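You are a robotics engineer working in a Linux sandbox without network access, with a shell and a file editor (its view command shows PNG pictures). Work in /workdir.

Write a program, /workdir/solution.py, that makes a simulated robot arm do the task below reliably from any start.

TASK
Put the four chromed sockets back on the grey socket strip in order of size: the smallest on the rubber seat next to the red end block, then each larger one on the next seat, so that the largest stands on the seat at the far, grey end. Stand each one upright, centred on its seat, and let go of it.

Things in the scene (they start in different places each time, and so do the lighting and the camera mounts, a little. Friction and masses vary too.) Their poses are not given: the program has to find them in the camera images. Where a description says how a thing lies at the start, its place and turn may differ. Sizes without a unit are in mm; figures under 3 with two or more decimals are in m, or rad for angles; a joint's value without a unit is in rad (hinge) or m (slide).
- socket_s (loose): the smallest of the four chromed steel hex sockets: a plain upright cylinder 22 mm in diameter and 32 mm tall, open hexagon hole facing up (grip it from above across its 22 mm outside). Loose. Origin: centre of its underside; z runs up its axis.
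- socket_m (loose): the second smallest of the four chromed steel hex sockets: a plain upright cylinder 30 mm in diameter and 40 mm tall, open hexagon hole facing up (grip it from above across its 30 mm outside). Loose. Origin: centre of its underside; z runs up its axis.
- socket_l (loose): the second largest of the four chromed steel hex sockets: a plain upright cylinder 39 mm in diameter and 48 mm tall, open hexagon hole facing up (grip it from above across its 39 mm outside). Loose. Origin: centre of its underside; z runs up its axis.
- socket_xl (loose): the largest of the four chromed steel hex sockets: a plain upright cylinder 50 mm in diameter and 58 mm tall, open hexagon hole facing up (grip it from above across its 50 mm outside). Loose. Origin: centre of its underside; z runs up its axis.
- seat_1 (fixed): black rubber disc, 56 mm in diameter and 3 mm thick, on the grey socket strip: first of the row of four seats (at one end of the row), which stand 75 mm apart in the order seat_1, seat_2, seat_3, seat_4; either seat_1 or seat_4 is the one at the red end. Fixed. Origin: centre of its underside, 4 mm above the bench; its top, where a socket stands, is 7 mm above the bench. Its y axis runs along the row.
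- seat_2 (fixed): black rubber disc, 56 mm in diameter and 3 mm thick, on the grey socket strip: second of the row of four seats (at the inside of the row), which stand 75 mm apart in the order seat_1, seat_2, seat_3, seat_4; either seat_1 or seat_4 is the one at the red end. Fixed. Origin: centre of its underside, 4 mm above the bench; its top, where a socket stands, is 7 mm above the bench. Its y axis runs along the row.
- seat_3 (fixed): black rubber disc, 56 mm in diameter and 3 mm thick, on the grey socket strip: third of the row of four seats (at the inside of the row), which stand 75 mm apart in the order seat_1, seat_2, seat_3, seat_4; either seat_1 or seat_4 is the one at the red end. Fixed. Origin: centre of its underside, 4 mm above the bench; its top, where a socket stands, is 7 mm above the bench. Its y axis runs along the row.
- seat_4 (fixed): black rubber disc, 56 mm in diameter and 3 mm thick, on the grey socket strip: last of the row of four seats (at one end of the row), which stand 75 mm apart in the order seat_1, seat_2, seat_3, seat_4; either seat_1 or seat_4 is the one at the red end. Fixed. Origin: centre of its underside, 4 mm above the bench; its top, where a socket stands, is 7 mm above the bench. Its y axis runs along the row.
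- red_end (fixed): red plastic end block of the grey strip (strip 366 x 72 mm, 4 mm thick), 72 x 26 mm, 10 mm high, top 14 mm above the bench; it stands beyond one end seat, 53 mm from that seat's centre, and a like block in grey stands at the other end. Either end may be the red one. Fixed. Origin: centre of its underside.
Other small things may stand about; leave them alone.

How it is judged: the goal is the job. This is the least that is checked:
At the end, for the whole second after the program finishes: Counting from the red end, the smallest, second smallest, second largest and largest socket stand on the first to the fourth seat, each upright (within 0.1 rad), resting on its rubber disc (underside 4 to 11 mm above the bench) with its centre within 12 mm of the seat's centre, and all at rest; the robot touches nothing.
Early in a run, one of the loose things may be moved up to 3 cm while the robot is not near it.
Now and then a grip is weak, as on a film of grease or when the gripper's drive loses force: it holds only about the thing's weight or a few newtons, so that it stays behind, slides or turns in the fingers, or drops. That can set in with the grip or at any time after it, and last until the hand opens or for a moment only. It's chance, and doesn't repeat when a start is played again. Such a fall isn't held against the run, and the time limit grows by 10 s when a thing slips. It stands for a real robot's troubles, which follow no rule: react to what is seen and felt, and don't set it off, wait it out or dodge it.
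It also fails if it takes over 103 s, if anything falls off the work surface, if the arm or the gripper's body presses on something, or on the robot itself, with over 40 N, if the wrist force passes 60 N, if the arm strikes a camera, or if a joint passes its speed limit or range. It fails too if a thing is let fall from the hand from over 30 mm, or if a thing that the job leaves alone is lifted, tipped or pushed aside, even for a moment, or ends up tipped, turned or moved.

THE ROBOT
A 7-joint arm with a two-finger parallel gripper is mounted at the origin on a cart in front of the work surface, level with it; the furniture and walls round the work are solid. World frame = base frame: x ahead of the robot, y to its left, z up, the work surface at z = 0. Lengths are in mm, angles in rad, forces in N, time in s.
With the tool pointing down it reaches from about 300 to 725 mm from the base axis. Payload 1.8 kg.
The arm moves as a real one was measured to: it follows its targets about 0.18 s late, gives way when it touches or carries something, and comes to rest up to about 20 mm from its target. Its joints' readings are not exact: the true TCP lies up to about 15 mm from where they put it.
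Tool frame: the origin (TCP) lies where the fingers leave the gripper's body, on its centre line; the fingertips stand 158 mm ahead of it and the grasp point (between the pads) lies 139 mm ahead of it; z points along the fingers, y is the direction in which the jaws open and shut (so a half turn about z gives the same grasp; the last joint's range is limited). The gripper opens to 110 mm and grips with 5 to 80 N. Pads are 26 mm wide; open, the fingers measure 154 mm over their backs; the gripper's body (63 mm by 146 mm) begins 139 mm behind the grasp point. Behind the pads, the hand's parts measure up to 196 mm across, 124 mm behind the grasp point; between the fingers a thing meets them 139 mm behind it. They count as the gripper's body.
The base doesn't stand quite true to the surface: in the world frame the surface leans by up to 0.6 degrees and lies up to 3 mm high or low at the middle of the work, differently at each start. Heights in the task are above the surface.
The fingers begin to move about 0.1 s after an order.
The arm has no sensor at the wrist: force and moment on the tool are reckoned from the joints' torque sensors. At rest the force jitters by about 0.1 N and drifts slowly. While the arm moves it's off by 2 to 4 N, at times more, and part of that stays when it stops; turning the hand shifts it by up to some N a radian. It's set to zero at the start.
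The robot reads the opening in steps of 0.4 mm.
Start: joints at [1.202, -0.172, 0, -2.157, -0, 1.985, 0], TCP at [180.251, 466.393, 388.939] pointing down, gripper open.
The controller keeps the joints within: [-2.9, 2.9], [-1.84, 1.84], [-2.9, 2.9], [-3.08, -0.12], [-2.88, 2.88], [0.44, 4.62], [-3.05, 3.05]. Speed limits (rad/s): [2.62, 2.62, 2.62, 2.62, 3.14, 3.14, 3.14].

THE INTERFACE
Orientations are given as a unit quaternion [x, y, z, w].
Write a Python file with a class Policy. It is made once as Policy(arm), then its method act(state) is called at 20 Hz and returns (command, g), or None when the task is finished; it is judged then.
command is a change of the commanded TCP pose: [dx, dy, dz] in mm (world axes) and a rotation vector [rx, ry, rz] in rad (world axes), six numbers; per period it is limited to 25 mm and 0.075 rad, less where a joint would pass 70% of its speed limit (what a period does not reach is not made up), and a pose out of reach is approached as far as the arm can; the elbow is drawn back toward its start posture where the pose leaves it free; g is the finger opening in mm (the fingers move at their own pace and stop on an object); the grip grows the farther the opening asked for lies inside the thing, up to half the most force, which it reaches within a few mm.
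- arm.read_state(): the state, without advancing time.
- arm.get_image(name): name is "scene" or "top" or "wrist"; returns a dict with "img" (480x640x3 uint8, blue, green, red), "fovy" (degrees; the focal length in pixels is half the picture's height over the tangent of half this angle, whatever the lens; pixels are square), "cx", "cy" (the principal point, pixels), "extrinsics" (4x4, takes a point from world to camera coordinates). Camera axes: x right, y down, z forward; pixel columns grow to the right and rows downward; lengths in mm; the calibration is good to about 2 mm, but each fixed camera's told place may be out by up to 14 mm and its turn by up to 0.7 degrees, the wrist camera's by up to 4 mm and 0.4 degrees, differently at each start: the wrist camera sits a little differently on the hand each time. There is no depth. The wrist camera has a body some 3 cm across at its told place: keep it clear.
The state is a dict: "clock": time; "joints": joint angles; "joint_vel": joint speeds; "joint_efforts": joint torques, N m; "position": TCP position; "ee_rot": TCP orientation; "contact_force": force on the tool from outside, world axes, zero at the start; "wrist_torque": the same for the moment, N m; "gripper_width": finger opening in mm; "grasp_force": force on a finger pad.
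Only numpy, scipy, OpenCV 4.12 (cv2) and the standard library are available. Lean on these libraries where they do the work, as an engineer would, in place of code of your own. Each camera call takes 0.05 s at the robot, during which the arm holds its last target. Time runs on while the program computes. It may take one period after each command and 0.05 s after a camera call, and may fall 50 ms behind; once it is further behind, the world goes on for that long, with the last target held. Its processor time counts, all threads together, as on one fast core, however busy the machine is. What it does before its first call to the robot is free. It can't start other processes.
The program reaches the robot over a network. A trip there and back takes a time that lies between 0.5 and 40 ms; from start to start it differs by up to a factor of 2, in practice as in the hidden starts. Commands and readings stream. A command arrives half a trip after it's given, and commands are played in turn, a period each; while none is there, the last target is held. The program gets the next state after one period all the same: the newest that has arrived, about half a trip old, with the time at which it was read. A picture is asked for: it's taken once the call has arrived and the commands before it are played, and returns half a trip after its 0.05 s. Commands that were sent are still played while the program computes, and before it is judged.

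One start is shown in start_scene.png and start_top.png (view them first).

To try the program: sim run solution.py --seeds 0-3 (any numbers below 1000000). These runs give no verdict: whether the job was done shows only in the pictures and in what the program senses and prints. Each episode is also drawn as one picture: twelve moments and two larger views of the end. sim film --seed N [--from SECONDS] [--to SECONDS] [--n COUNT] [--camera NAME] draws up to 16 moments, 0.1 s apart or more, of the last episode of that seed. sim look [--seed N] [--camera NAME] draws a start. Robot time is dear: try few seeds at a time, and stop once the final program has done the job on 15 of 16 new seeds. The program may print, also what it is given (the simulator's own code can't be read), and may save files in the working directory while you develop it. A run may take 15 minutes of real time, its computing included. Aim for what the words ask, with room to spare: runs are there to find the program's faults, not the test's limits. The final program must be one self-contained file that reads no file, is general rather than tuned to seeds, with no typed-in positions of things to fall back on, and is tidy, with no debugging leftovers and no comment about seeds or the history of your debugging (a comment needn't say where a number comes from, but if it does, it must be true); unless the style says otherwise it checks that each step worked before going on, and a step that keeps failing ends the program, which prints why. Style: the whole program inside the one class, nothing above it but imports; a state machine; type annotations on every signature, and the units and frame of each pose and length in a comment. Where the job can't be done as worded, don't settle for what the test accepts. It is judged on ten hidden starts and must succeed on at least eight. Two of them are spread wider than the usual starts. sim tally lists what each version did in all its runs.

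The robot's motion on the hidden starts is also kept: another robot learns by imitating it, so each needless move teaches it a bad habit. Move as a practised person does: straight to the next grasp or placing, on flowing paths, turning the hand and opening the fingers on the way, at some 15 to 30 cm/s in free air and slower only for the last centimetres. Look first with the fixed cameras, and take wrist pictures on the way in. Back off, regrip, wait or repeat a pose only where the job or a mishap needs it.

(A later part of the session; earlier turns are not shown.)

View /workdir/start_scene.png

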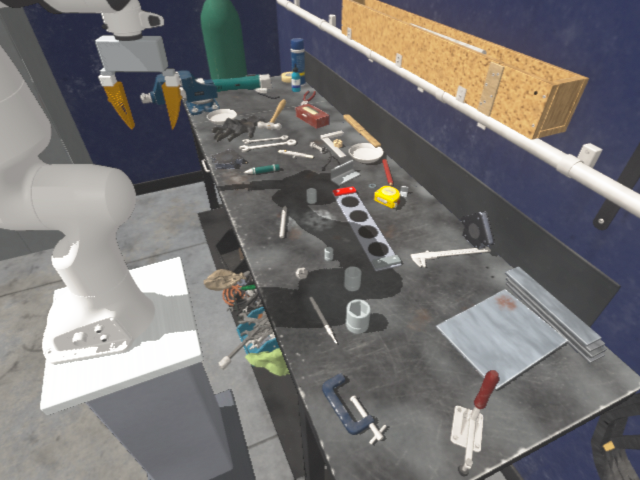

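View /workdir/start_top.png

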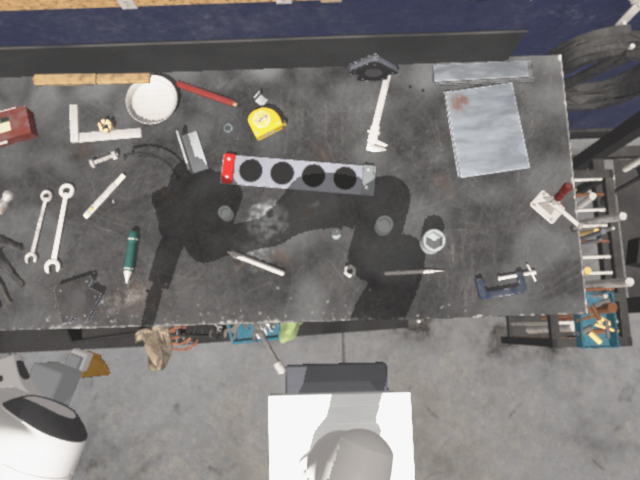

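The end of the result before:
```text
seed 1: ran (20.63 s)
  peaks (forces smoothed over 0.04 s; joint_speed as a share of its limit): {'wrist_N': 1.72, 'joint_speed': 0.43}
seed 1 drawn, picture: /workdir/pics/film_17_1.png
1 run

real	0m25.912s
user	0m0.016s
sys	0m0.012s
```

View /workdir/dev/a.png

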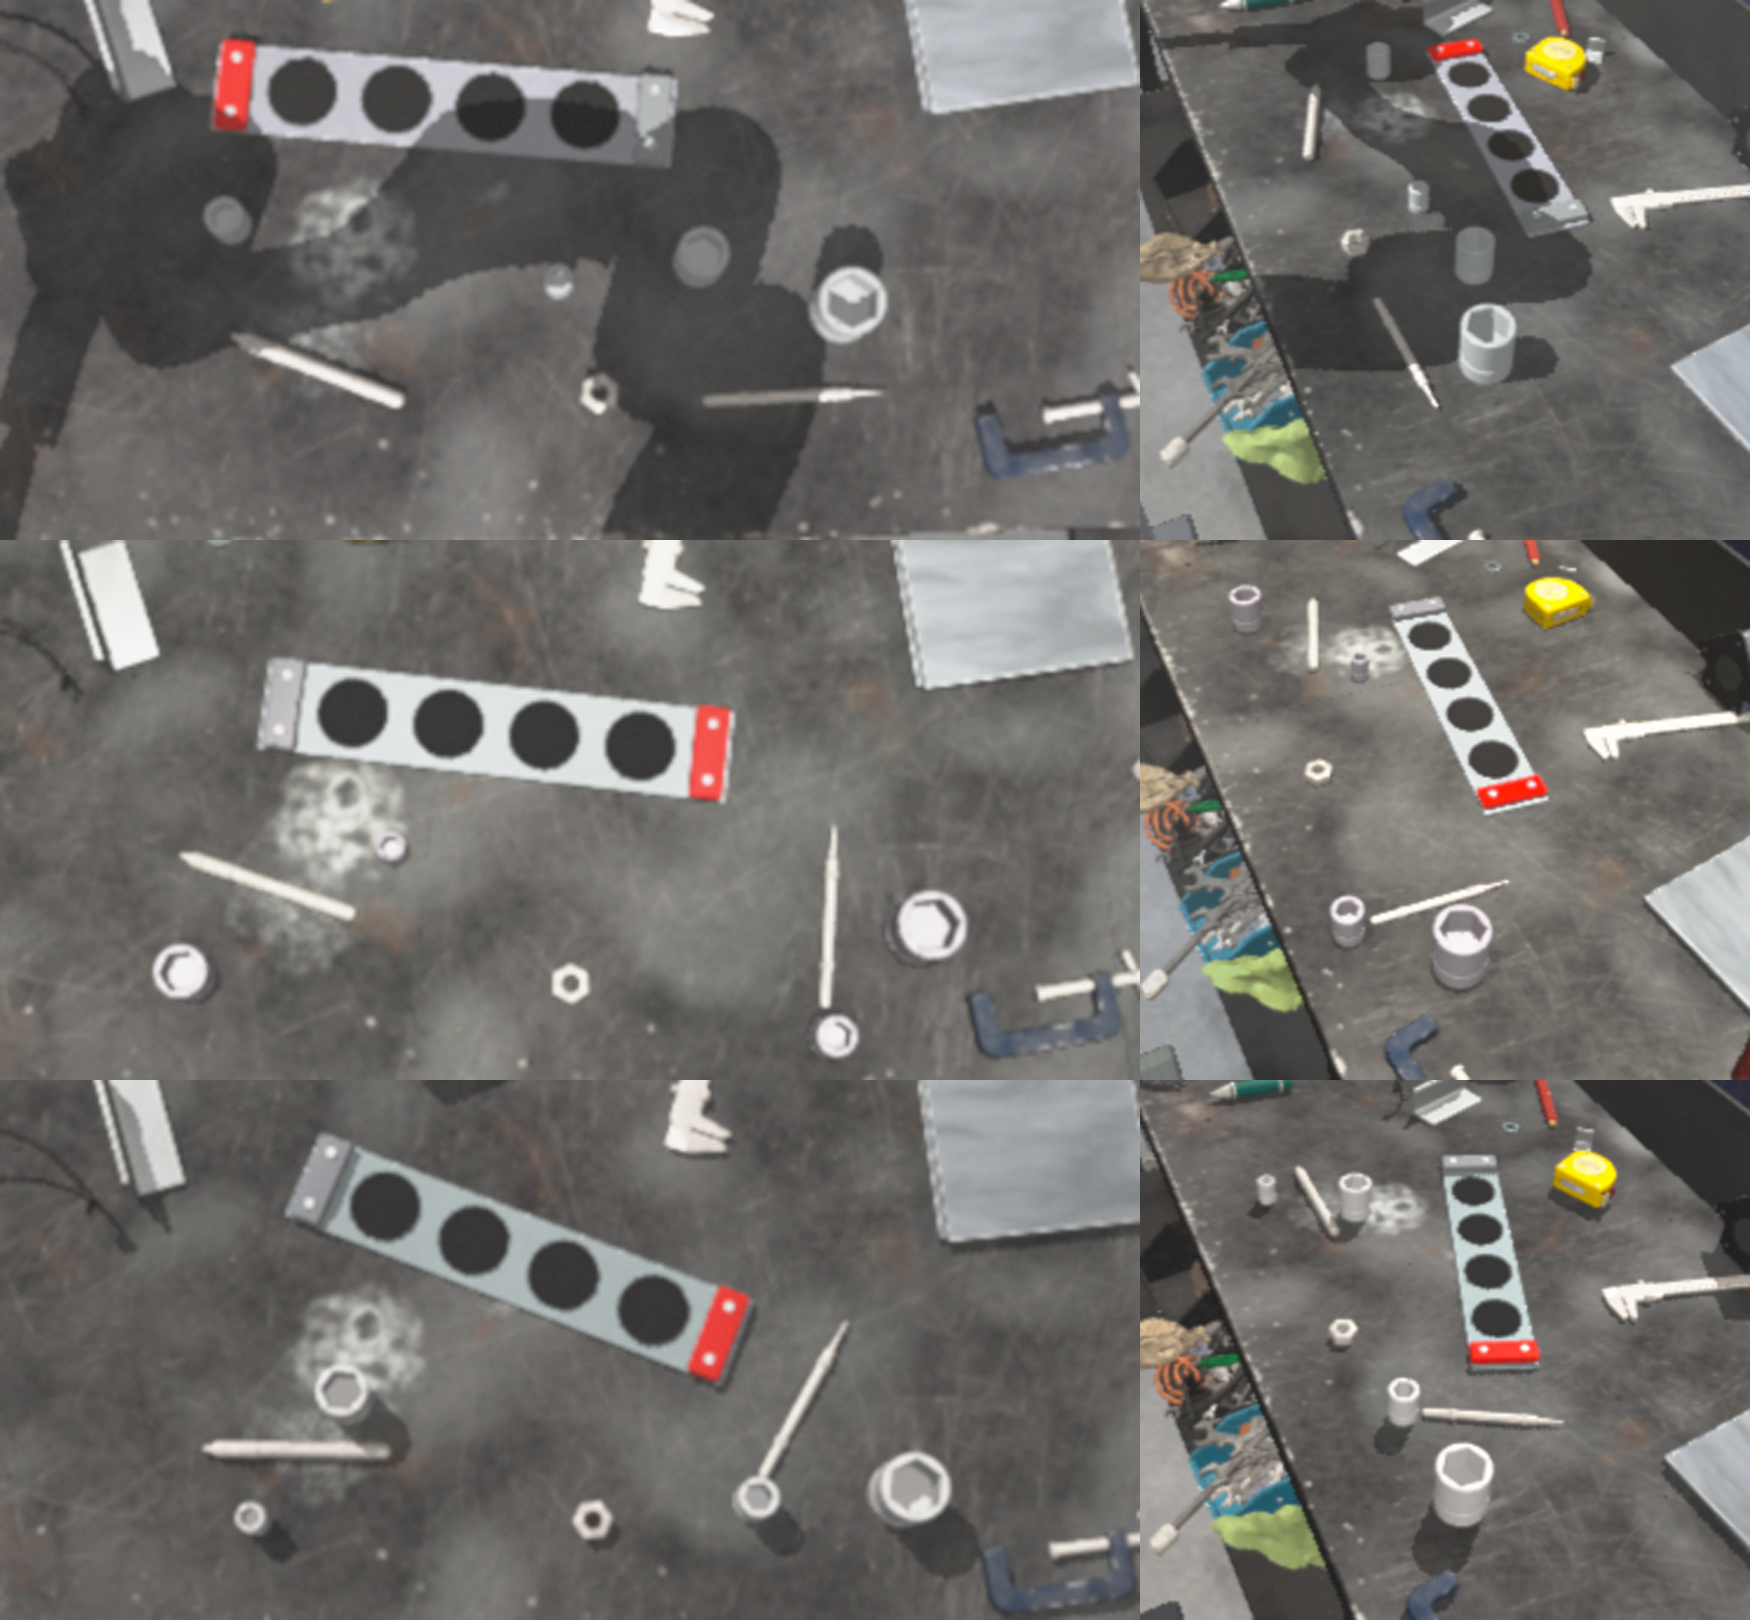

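```bash
cd /workdir; cat > dev/v3.py <<'E'
import pickle,numpy as np,cv2
from scipy.spatial.transform import Rotation as R
np.set_printoptions(precision=1,suppress=True,linewidth=200)
log,pics,sc,tp=pickle.load(open('data/sysid.pkl','rb'))
for k,(st,p,yaw,g) in enumerate(log):
    Rc=R.from_euler('z',yaw)*R.from_euler('x',np.pi)
    e=(R.from_quat(st['ee_rot'])*Rc.inv()).as_rotvec()*1000
    if k%3==0: print('%.3f'%st['clock'],p,st['position']-p,e,st['contact_force'],g,'%.1f'%st['gripper_width'])
for a,im,b in pics:
    C=np.linalg.inv(im['extrinsics'])
    X=np.array([[0.001,-0.973,-0.233,76.595],[1,0.002,0,-6.223],[0.001,-0.233,0.973,-64.684],[0,0,0,1]])
    print('%.3f %.3f'%(a['clock'],b['clock']),a['position'],(C@np.linalg.inv(X))[:3,3],b['position'],im.keys())
ims=[p[1]['img'] for p in pics]
print(len(ims))
sel=[0,1,7,11,14,17,18,19,21,23,25,26]
ims=[ims[min(i,len(ims)-1)] for i in sel]
cv2.imwrite('dev/a.png',np.vstack([np.hstack(ims[3*j:3*j+3]) for j in range(4)]))
E
python3 dev/v3.py; python3 -c "import matplotlib; print(matplotlib.__version__)"
```

View /workdir/dev/a.png

View /workdir/pics/film_17_1.png

```text
0.000 [180.8 465.8 388.7] [-0.3  1.2 -4.4] [-8.2  3.2  2.1] [0. 0. 0.] 110 110.4
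0.142 [189.2 457.9 385.9] [-8.7  9.1 -1.5] [-8.1  3.3 30.9] [-0.1 -0.   0. ] 110 110.4
0.292 [205.9 442.1 380.2] [-23.7  24.1   3.9] [-8.5  4.3 85.4] [-0.7  1.9  0.2] 110 110.0
0.442 [229.2 419.9 372.2] [-36.3  39.2   7.7] [-15.2  10.5 138.1] [-1.8  2.7  0.3] 110 110.0
0.592 [257.4 393.2 362.5] [-43.   50.5   9.2] [-19.8  19.3 172.8] [-1.   0.7 -0.4] 110 110.0
0.742 [288.6 363.6 351.9] [-45.9  56.6  10.4] [-19.8  23.3 194.7] [-2.1  1.8 -0.2] 110 110.0
0.892 [320.9 332.9 340.8] [-47.1  57.9  11.8] [-18.2  24.1 206. ] [-0.8  1.6  0.5] 110 110.0
1.042 [352.7 302.8 329.9] [-46.8  55.8  12.4] [-15.1  23.9 207. ] [-1.  -0.8  0.6] 110 110.0
1.192 [382.1 275.  319.8] [-44.9  50.4  12.3] [-10.3  22.9 197.6] [-2.1  0.8  0.8] 110 110.0
1.342 [407.2 251.1 311.2] [-41.9  41.5  12.8] [ -3.3  20.8 177.6] [-2.2 -1.7  0.4] 110 110.0
1.492 [426.4 232.9 304.7] [-35.4  31.2  11.3] [  1.7  18.1 147. ] [-2.7 -0.8  1.6] 110 110.0
1.642 [437.7 222.2 300.8] [-26.2  18.2   5.3] [  1.2  15.3 106.7] [-3.7  0.3  1. ] 110 110.0
1.792 [440. 220. 300.] [-14.3   3.4  -2.4] [-3.7 14.8 57.9] [-4.9  0.2 -0.7] 110 110.0
1.942 [440. 220. 300.] [-5.8 -4.6 -6.3] [-8.7 14.8 28.9] [-2.9 -0.3  1. ] 110 110.0
2.092 [440. 220. 300.] [-3.3 -5.5 -6.9] [-10.8  14.3  21.4] [-3.7  0.3  0.2] 110 110.0
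2.242 [440. 220. 300.] [-3.6 -3.9 -6.3] [-11.6  12.5  21.1] [-3.9  0.1 -0.2] 110 110.0
2.392 [440. 220. 300.] [-3.8 -3.2 -6.1] [-12.7  11.4  21.7] [-4.2  0.7 -0.5] 110 110.0
2.542 [440. 220. 300.] [-3.7 -3.5 -6. ] [-13.7  10.6  21. ] [-4.8  0.9 -0.7] 110 110.0
2.692 [440. 220. 300.] [-3.5 -3.9 -5.8] [-14.6   9.8  20.4] [-4.7  1.  -0.8] 110 110.0
2.925 [440.  220.  297.9] [-3.5 -3.9 -3.5] [-15.1   9.2  19.5] [-5.2  1.2 -1.2] 70 110.0
3.075 [440.  220.  288.4] [-3.5 -3.8  5.9] [-15.2   9.2  19. ] [-5.4  1.3 -0.6] 70 93.0
3.225 [440. 220. 275.] [-2.8 -3.4 17.4] [-15.    8.8  17.4] [-4.6  1.1  0.4] 70 71.1
3.375 [440.  220.  261.6] [-0.6 -2.2 23.1] [-14.5   6.4  14.9] [-4.7  1.2  1.1] 70 69.9
3.525 [440.  220.  252.1] [ 0.5 -1.4 18.5] [-15.7   6.4  12.4] [-1.6  1.9 -0.4] 70 69.9
3.675 [440. 220. 250.] [ 0.5 -1.2  5.9] [-18.4   9.   10.3] [-4.4  0.4 -0.9] 70 69.9
3.825 [440. 220. 250.] [ 0.6 -1.2 -3.5] [-21.3  12.2   9. ] [-4.3  2.2 -2.8] 70 69.9
3.975 [440. 220. 250.] [ 0.8 -1.1 -5.6] [-22.2  13.4   8.4] [-4.5  1.4  0.2] 70 69.9
4.125 [440. 220. 250.] [ 0.9 -1.2 -5.5] [-21.8  12.9   8.1] [-4.5  1.7 -0.1] 70 69.9
4.275 [440. 220. 250.] [ 0.9 -1.2 -5.5] [-21.7  12.8   7.8] [-4.6  1.7 -0.2] 70 69.9
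4.425 [440. 220. 250.] [ 0.9 -1.1 -5.5] [-21.6  12.8   7.7] [-4.8  1.6 -0.5] 70 69.9
4.575 [440. 220. 250.] [ 0.9 -1.1 -5.5] [-21.5  12.9   7.6] [-4.7  1.6 -0.5] 70 69.9
4.800 [441.6 220.  250. ] [-0.7 -1.1 -5.5] [-21.4  12.9   7.4] [-4.9  1.7 -0.4] 70 69.9
4.950 [446.8 220.  250. ] [-5.9 -1.2 -5.5] [-21.3  12.8   7.1] [-4.9  1.4 -0.4] 70 69.9
5.100 [450. 220. 250.] [-8.3 -1.9 -5.3] [-20.3  11.3   5. ] [-4.5  1.7  0.2] 70 69.9
5.250 [450. 220. 250.] [-6.7 -3.4 -4.9] [-19.4   9.4   0.8] [-4.5  2.4  0.9] 70 69.9
5.400 [450. 220. 250.] [-5.2 -4.  -4.5] [-19.1   8.2  -1.7] [-4.3  1.5  1.5] 70 69.9
5.550 [450. 220. 250.] [-4.8 -3.7 -4.7] [-19.1   8.3  -1.6] [-4.5  1.3  1.3] 70 69.9
5.700 [450. 220. 250.] [-5.  -3.4 -4.9] [-19.2   8.6  -1.1] [-5.1  1.1  1.4] 70 69.9
5.925 [450.  216.8 250. ] [-5.  -0.2 -4.9] [-19.3   8.6  -1.1] [-5.3  1.1  1.5] 70 69.9
6.075 [450.  211.6 250. ] [-4.7  4.6 -4.9] [-19.3   8.6  -2.2] [-5.   1.2  1.6] 70 69.9
6.225 [450. 210. 250.] [-3.4  3.5 -4.9] [-19.2   8.7  -6.8] [-6.2  1.5  0.5] 70 69.9
6.375 [450. 210. 250.] [-1.6 -0.4 -4.9] [-19.2   8.8  -9.2] [-6.4  0.6 -0.3] 70 69.9
6.525 [450. 210. 250.] [-0.9 -2.  -4.9] [-19.2   8.9 -10.3] [-4.9  0.7 -0. ] 70 69.9
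6.675 [450. 210. 250.] [-1.1 -1.5 -4.9] [-19.2   8.9  -9.1] [-4.7  1.2  0.4] 70 69.9
6.825 [450.  210.  250.4] [-1.3 -0.9 -5.3] [-19.2   8.8  -7.9] [-4.5  1.2  0.4] 70 69.9
7.058 [450. 210. 255.] [-1.3 -1.  -9.9] [-19.3   8.8  -8.1] [-3.9  0.9  0.4] 70 69.9
7.208 [450.  210.  259.6] [ -1.3  -1.1 -14.4] [-19.3   8.8  -8.2] [-4.3  0.8  0.5] 70 69.9
7.358 [450. 210. 260.] [ -0.6  -0.7 -14. ] [-18.4   7.   -8.2] [-4.9  0.1  0.8] 70 69.9
7.508 [450. 210. 260.] [  0.7  -0.1 -12.2] [-16.6   3.2  -8.2] [-5.6  0.5  0.6] 70 69.9
7.658 [450. 210. 260.] [  1.1   0.  -11.4] [-15.8   1.6  -8.2] [-5.2  0.3  0.3] 70 69.9
7.808 [450. 210. 260.] [  1.1   0.  -11.4] [-15.8   1.6  -8.2] [-4.9  0.3  0.5] 70 69.9
8.033 [450.  205.9 260. ] [  1.1   4.2 -11.4] [-15.8   1.6  -2.3] [-4.8  0.2  0.6] 50 69.9
8.183 [450.  186.5 260. ] [  1.2  23.2 -11.3] [-15.8   1.8  24.6] [-4.7  0.5  0.9] 50 56.7
8.408 [450.  155.6 260. ] [  5.7  44.4 -10.4] [-14.9   0.7  49.9] [-4.7  2.  -0.1] 50 49.9
8.642 [450.  118.1 260. ] [  9.5  49.  -10.7] [-14.5   6.7  52.3] [-5.1 -0.  -0.7] 50 49.9
8.792 [450.  79. 260.] [ 10.1  61.3 -10.2] [-11.7  10.6  73.9] [-4.8  2.5  0.3] 50 49.9
9.025 [450.   43.2 260. ] [ 9.3 47.8 -9.3] [-4.3 15.7 53.2] [-4.5 -3.  -1. ] 50 49.9
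9.175 [450.   15.6 260. ] [ 8.3 49.8 -8.6] [-2.  16.2 55.3] [-4.5  1.1  0.3] 50 49.9
9.400 [450.    1.1 260. ] [ 7.2 25.  -8.2] [-1.1 16.9 21.8] [-6.1  0.7 -0.9] 50 49.9
9.625 [450.   0. 260.] [ 6.4  4.9 -8.1] [-0.1 17.  -9.2] [-5.   0.9  1.3] 50 49.9
9.775 [450.   0. 260.] [ 6.3  1.  -8.1] [  0.   17.2 -15.6] [-5.9  1.6  1.5] 50 49.9
10.008 [450.   0. 260.] [ 6.1  1.5 -8.2] [ -0.4  17.4 -14.3] [-6.2  1.3  0.6] 50 49.9
10.158 [450.   0. 260.] [ 6.1  1.7 -8.2] [ -1.1  17.3 -13.7] [-5.8  1.   1. ] 50 49.9
10.383 [450.   0. 260.] [ 6.1  1.5 -8.1] [ -2.6  17.2 -14. ] [-5.6  1.   0.9] 50 49.9
10.608 [450.9   0.  260. ] [ 5.2  1.4 -8.1] [ -4.   17.1 -14.1] [-5.   1.3  0.7] 30 49.9
10.842 [462.6   0.  260. ] [-6.6  1.3 -8. ] [ -4.9  17.  -13.9] [-4.8  1.2  0.8] 30 46.9
11.067 [484.9   0.  260. ] [-28.2   1.1  -7.3] [ -5.8  15.1 -12. ] [-4.4  1.6 -0. ] 30 30.2
11.217 [513.9   0.  260. ] [-51.3   0.7  -4.3] [ -7.5   7.2 -10.2] [-7.4 -0.5 -0.4] 30 29.9
11.442 [545.6   0.  260. ] [-54.1   0.1  -0.3] [ -9.9 -10.9  -9.2] [-6.4 -0.3 -0.1] 30 29.9
11.675 [575.9   0.  260. ] [-45.7   0.   -1.4] [-11.5 -20.8  -9.5] [-5.5  0.2 -1.3] 30 29.9
11.825 [600.9   0.  260. ] [-48.1  -0.2  -3.8] [-14.3 -19.4  -9.6] [-7.1 -0.2 -0.1] 30 29.9
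12.050 [616.7   0.  260. ] [-30.4  -0.2  -4. ] [-16.1 -17.6  -9.9] [-4.7 -0.2  1.2] 30 29.9
12.200 [620.   0. 260.] [-18.1  -0.3  -5.4] [-17.7 -16.1 -10. ] [-5.6  1.1 -0.4] 30 29.9
12.425 [620.   0. 260.] [-3.6 -0.4 -7. ] [-19.1 -14.8 -10.1] [-6.   0.5  1.4] 30 29.9
12.658 [620.   0. 260.] [-1.6 -0.2 -7.8] [-17.7 -13.1 -10. ] [-6.8  1.5  2.4] 30 29.9
12.808 [620.   0. 260.] [-1.5 -0.2 -7.6] [-16.7 -13.  -10. ] [-7.1  1.5  2.1] 30 29.9
13.042 [620.   0. 260.] [-1.4  0.  -7.7] [-14.8 -13.  -10. ] [-6.4  0.9  2.1] 30 29.9
13.192 [620.   0. 260.] [-1.4  0.1 -7.7] [-13.9 -12.9 -10. ] [-6.8  0.7  2. ] 30 29.9
13.492 [620.   0. 260.] [-1.4  0.2 -7.7] [-12.2 -12.7  27.1] [-6.1  1.1  2.4] 0 29.9
13.642 [620.   0. 260.] [-1.4 -0.1 -7.8] [-12.6 -12.1 127.7] [-6.   1.1  2. ] 0 4.5
13.792 [620.   0. 260.] [-1.4 -1.  -7.8] [-13.3 -11.4 232.8] [-5.   1.8 -1.2] 0 0.4
13.942 [620.   0. 260.] [-1.4 -1.  -7.8] [-13.6 -10.9 306.7] [-6.6  1.5 -1.4] 0 0.4
14.092 [620.   0. 260.] [-1.4 -1.2 -7.7] [-12.6 -10.9 353.5] [-6.7  3.2  0. ] 0 0.4
14.242 [620.   0. 260.] [-1.4 -2.  -7.6] [-12.6 -10.7 374.3] [-6.4  3.2  0.1] 0 0.4
14.392 [620.   0. 260.] [-1.5 -2.1 -7.3] [-13.3 -10.5 369.9] [-9.2  2.6 -0.4] 0 0.4
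14.542 [620.   0. 260.] [-1.6 -1.7 -7.1] [-13.7 -10.5 340.5] [-7.3  6.  -0.4] 0 0.4
14.692 [620.   0. 260.] [-1.7 -1.6 -6.8] [-13.6 -10.6 285.6] [-7.3  6.2  0.4] 0 0.4
14.842 [620.   0. 260.] [-1.8 -1.6 -6.6] [-13.2 -10.9 205.2] [-7.3  8.3 -0.4] 0 0.4
14.992 [620.   0. 260.] [-1.8 -1.8 -6.6] [-12.4 -11.3 103.8] [-7.1  6.1 -0.1] 0 0.4
15.142 [620.   0. 260.] [-1.9 -1.9 -6.7] [-12.  -11.5  43.4] [-7.8  5.5  0.9] 0 0.4
15.292 [620.   0. 260.] [-1.9 -1.9 -6.7] [-11.9 -11.6  27. ] [-7.7  6.9 -0.7] 0 0.4
15.442 [620.   0. 260.] [-1.9 -1.9 -6.7] [-11.9 -11.6  22.8] [-7.2  6.6 -0.4] 0 0.4
15.592 [620.   0. 260.] [-1.9 -1.7 -6.7] [-11.6 -11.6  21.3] [-7.6  6.3 -0.9] 0 0.4
15.742 [620.   0. 260.] [-1.9 -1.1 -6.9] [ -9.7 -11.3  20.6] [-8.2  6.8 -0.8] 0 0.4
16.117 [617.6  -6.5 260. ] [ 0.4  5.5 -7.2] [ -5.8 -10.9   1.5] [-9.1  6.6 -0.7] 70 0.4
16.267 [611.1 -24.4 260. ] [ 6.9 22.8 -7.3] [ -4.7 -10.9 -48.7] [-9.4  7.9 -0.7] 70 35.9
16.500 [601.2 -51.6 260. ] [16.6 36.9 -7.4] [  -3.1  -10.7 -108.5] [-7.6  8.5 -0.5] 70 69.6
16.650 [588.9 -85.6 260. ] [27.3 54.2 -8.7] [  -3.1   -7.8 -153. ] [-7.5  9.4  0.5] 70 69.9
16.875 [ 574.9 -124.1  260. ] [ 30.   50.1 -12. ] [  -1.7    4.3 -165.1] [-6.8  6.6 -1.3] 70 69.9
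17.025 [ 560. -165.  260.] [ 34.9  64.6 -11.5] [   0.7    9.1 -194.3] [-6.6  6.8  1.1] 70 69.9
17.250 [ 545.1 -205.9  260. ] [29.4 53.1 -9.8] [   3.1   13.9 -180.3] [-8.   4.7  0.5] 70 69.9
17.400 [ 531.1 -244.4  260. ] [31.4 62.2 -9. ] [   3.7   15.3 -192.2] [-7.7  5.8  0.5] 70 69.9
17.633 [ 518.8 -278.4  260. ] [22.4 42.7 -8.7] [   2.7   16.1 -156.2] [-8.3  4.3 -0.6] 70 69.9
17.783 [ 508.9 -305.6  260. ] [21.4 46.1 -8.6] [   2.7   16.1 -147.9] [-6.3  7.2  1. ] 70 69.9
18.008 [ 502.4 -323.5  260. ] [ 8.1 27.  -8.5] [  3.3  16.  -97.4] [-8.5  3.4 -0.3] 70 69.9
18.158 [ 500. -330.  260.] [ 2.4 18.5 -7.5] [  2.8  13.9 -64. ] [-7.2  2.9  1.2] 70 69.9
18.383 [ 500. -330.  260.] [-4.7  3.1 -5. ] [  0.3   8.9 -22.6] [-8.4  2.7  1.1] 70 69.9
18.533 [ 500. -330.  260.] [-4.8  2.1 -5. ] [  0.3   8.3 -17. ] [-8.6  3.   0.5] 70 69.9
18.767 [ 500. -330.  260.] [-3.   4.8 -5.6] [  2.8   7.7 -11.9] [-7.   2.3 -0.4] 70 69.9
18.917 [ 500. -330.  260.] [-2.8  4.9 -5.6] [  4.1   7.  -11.7] [-7.   1.7 -0.1] 70 69.9
19.150 [ 500. -330.  260.] [-3.   4.5 -5.6] [  5.9   5.7 -12.7] [-7.2  1.1 -0.2] 70 69.9
2.792 2.875 [436.5 216.1 294.3] [436.6 216.1 294.3] [436.5 216.1 294.3] dict_keys(['img', 'fovy', 'cx', 'cy', 'extrinsics'])
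4.675 4.750 [440.9 218.9 244.5] [440.9 218.9 244.5] [440.9 218.9 244.5] dict_keys(['img', 'fovy', 'cx', 'cy', 'extrinsics'])
5.750 5.825 [445.  216.7 245.1] [445.  216.7 245.1] [445.  216.7 245.1] dict_keys(['img', 'fovy', 'cx', 'cy', 'extrinsics'])
6.825 6.908 [448.7 209.1 245.1] [448.7 209.1 245.2] [448.6 209.1 245.1] dict_keys(['img', 'fovy', 'cx', 'cy', 'extrinsics'])
7.908 7.983 [451.1 210.  248.6] [451.1 210.1 248.7] [451.1 210.  248.6] dict_keys(['img', 'fovy', 'cx', 'cy', 'extrinsics'])
8.183 8.258 [451.2 209.7 248.7] [451.4 209.4 248.7] [452.  208.  248.8] dict_keys(['img', 'fovy', 'cx', 'cy', 'extrinsics'])
8.508 8.592 [457.7 190.7 249.8] [458.1 187.3 249.7] [458.9 177.3 249.4] dict_keys(['img', 'fovy', 'cx', 'cy', 'extrinsics'])
8.842 8.925 [459.9 131.3 250. ] [459.8 126.5 250.1] [459.6 113.8 250.3] dict_keys(['img', 'fovy', 'cx', 'cy', 'extrinsics'])
9.175 9.250 [458.3  65.3 251.4] [458.2  60.9 251.5] [457.9  51.5 251.6] dict_keys(['img', 'fovy', 'cx', 'cy', 'extrinsics'])
9.500 9.575 [456.7  15.  251.9] [456.7  12.7 252. ] [456.5   8.3 251.9] dict_keys(['img', 'fovy', 'cx', 'cy', 'extrinsics'])
9.825 9.908 [456.2   1.  251.8] [456.3   1.1 251.8] [456.2   1.2 251.8] dict_keys(['img', 'fovy', 'cx', 'cy', 'extrinsics'])
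10.158 10.233 [456.1   1.7 251.8] [456.1   1.8 251.8] [456.1   1.7 251.8] dict_keys(['img', 'fovy', 'cx', 'cy', 'extrinsics'])
10.483 10.558 [456.1   1.4 251.9] [456.1   1.5 251.9] [456.    1.4 251.9] dict_keys(['img', 'fovy', 'cx', 'cy', 'extrinsics'])
10.608 10.692 [456.    1.4 251.9] [456.1   1.4 252. ] [456.    1.3 251.9] dict_keys(['img', 'fovy', 'cx', 'cy', 'extrinsics'])
10.892 10.967 [456.    1.3 252. ] [456.1   1.3 252. ] [456.    1.2 252. ] dict_keys(['img', 'fovy', 'cx', 'cy', 'extrinsics'])
11.217 11.292 [462.6   0.7 255.7] [465.    0.7 256.4] [470.6   0.5 257.9] dict_keys(['img', 'fovy', 'cx', 'cy', 'extrinsics'])
11.542 11.625 [506.    0.  258.9] [510.3   0.1 258.8] [520.7   0.  258.6] dict_keys(['img', 'fovy', 'cx', 'cy', 'extrinsics'])
11.875 11.950 [559.9  -0.2 255.7] [563.6  -0.1 255.6] [571.3  -0.1 255.7] dict_keys(['img', 'fovy', 'cx', 'cy', 'extrinsics'])
12.200 12.275 [601.9  -0.3 254.6] [604.2  -0.3 254.5] [608.3  -0.3 254.1] dict_keys(['img', 'fovy', 'cx', 'cy', 'extrinsics'])
12.525 12.608 [618.1  -0.4 252.3] [618.3  -0.3 252.2] [618.4  -0.3 252.1] dict_keys(['img', 'fovy', 'cx', 'cy', 'extrinsics'])
12.858 12.942 [618.5  -0.1 252.4] [618.6  -0.1 252.4] [618.6  -0.  252.4] dict_keys(['img', 'fovy', 'cx', 'cy', 'extrinsics'])
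13.192 13.267 [618.6   0.1 252.3] [618.6   0.1 252.3] [618.6   0.2 252.3] dict_keys(['img', 'fovy', 'cx', 'cy', 'extrinsics'])
13.317 13.392 [618.6   0.2 252.3] [618.6   0.3 252.3] [618.6   0.2 252.3] dict_keys(['img', 'fovy', 'cx', 'cy', 'extrinsics'])
15.792 15.875 [618.1  -0.9 253.1] [618.1  -0.9 253. ] [618.1  -0.8 252.9] dict_keys(['img', 'fovy', 'cx', 'cy', 'extrinsics'])
16.267 16.350 [618.   -1.6 252.7] [618.1  -2.2 252.7] [618.   -4.2 252.7] dict_keys(['img', 'fovy', 'cx', 'cy', 'extrinsics'])
16.650 16.725 [616.1 -31.4 251.3] [615.4 -35.4 250.9] [613.3 -44.6 249.8] dict_keys(['img', 'fovy', 'cx', 'cy', 'extrinsics'])
17.025 17.100 [ 594.9 -100.4  248.5] [ 592.9 -105.6  248.6] [ 588.4 -117.2  248.9] dict_keys(['img', 'fovy', 'cx', 'cy', 'extrinsics'])
17.400 17.483 [ 562.5 -182.2  251. ] [ 560.3 -187.8  251.1] [ 554.8 -202.   251.2] dict_keys(['img', 'fovy', 'cx', 'cy', 'extrinsics'])
17.783 17.858 [ 530.2 -259.4  251.4] [ 528.2 -263.7  251.4] [ 523.6 -272.5  251.4] dict_keys(['img', 'fovy', 'cx', 'cy', 'extrinsics'])
18.158 18.233 [ 502.4 -311.5  252.5] [ 501.4 -313.8  252.8] [ 499.3 -318.1  253.5] dict_keys(['img', 'fovy', 'cx', 'cy', 'extrinsics'])
18.533 18.617 [ 495.2 -327.9  255. ] [ 495.5 -327.6  255. ] [ 496.  -326.8  254.8] dict_keys(['img', 'fovy', 'cx', 'cy', 'extrinsics'])
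18.917 19.000 [ 497.2 -325.1  254.4] [ 497.2 -325.1  254.4] [ 497.1 -325.2  254.4] dict_keys(['img', 'fovy', 'cx', 'cy', 'extrinsics'])
19.250 19.325 [ 497.1 -325.5  254.3] [ 497.2 -325.4  254.4] [ 497.2 -325.4  254.3] dict_keys(['img', 'fovy', 'cx', 'cy', 'extrinsics'])
33
Traceback (most recent call last):
  File "<string>", line 1, in <module>
    import matplotlib; print(matplotlib.__version__)
    ^^^^^^^^^^^^^^^^^
ModuleNotFoundError: No module named 'matplotlib'
```

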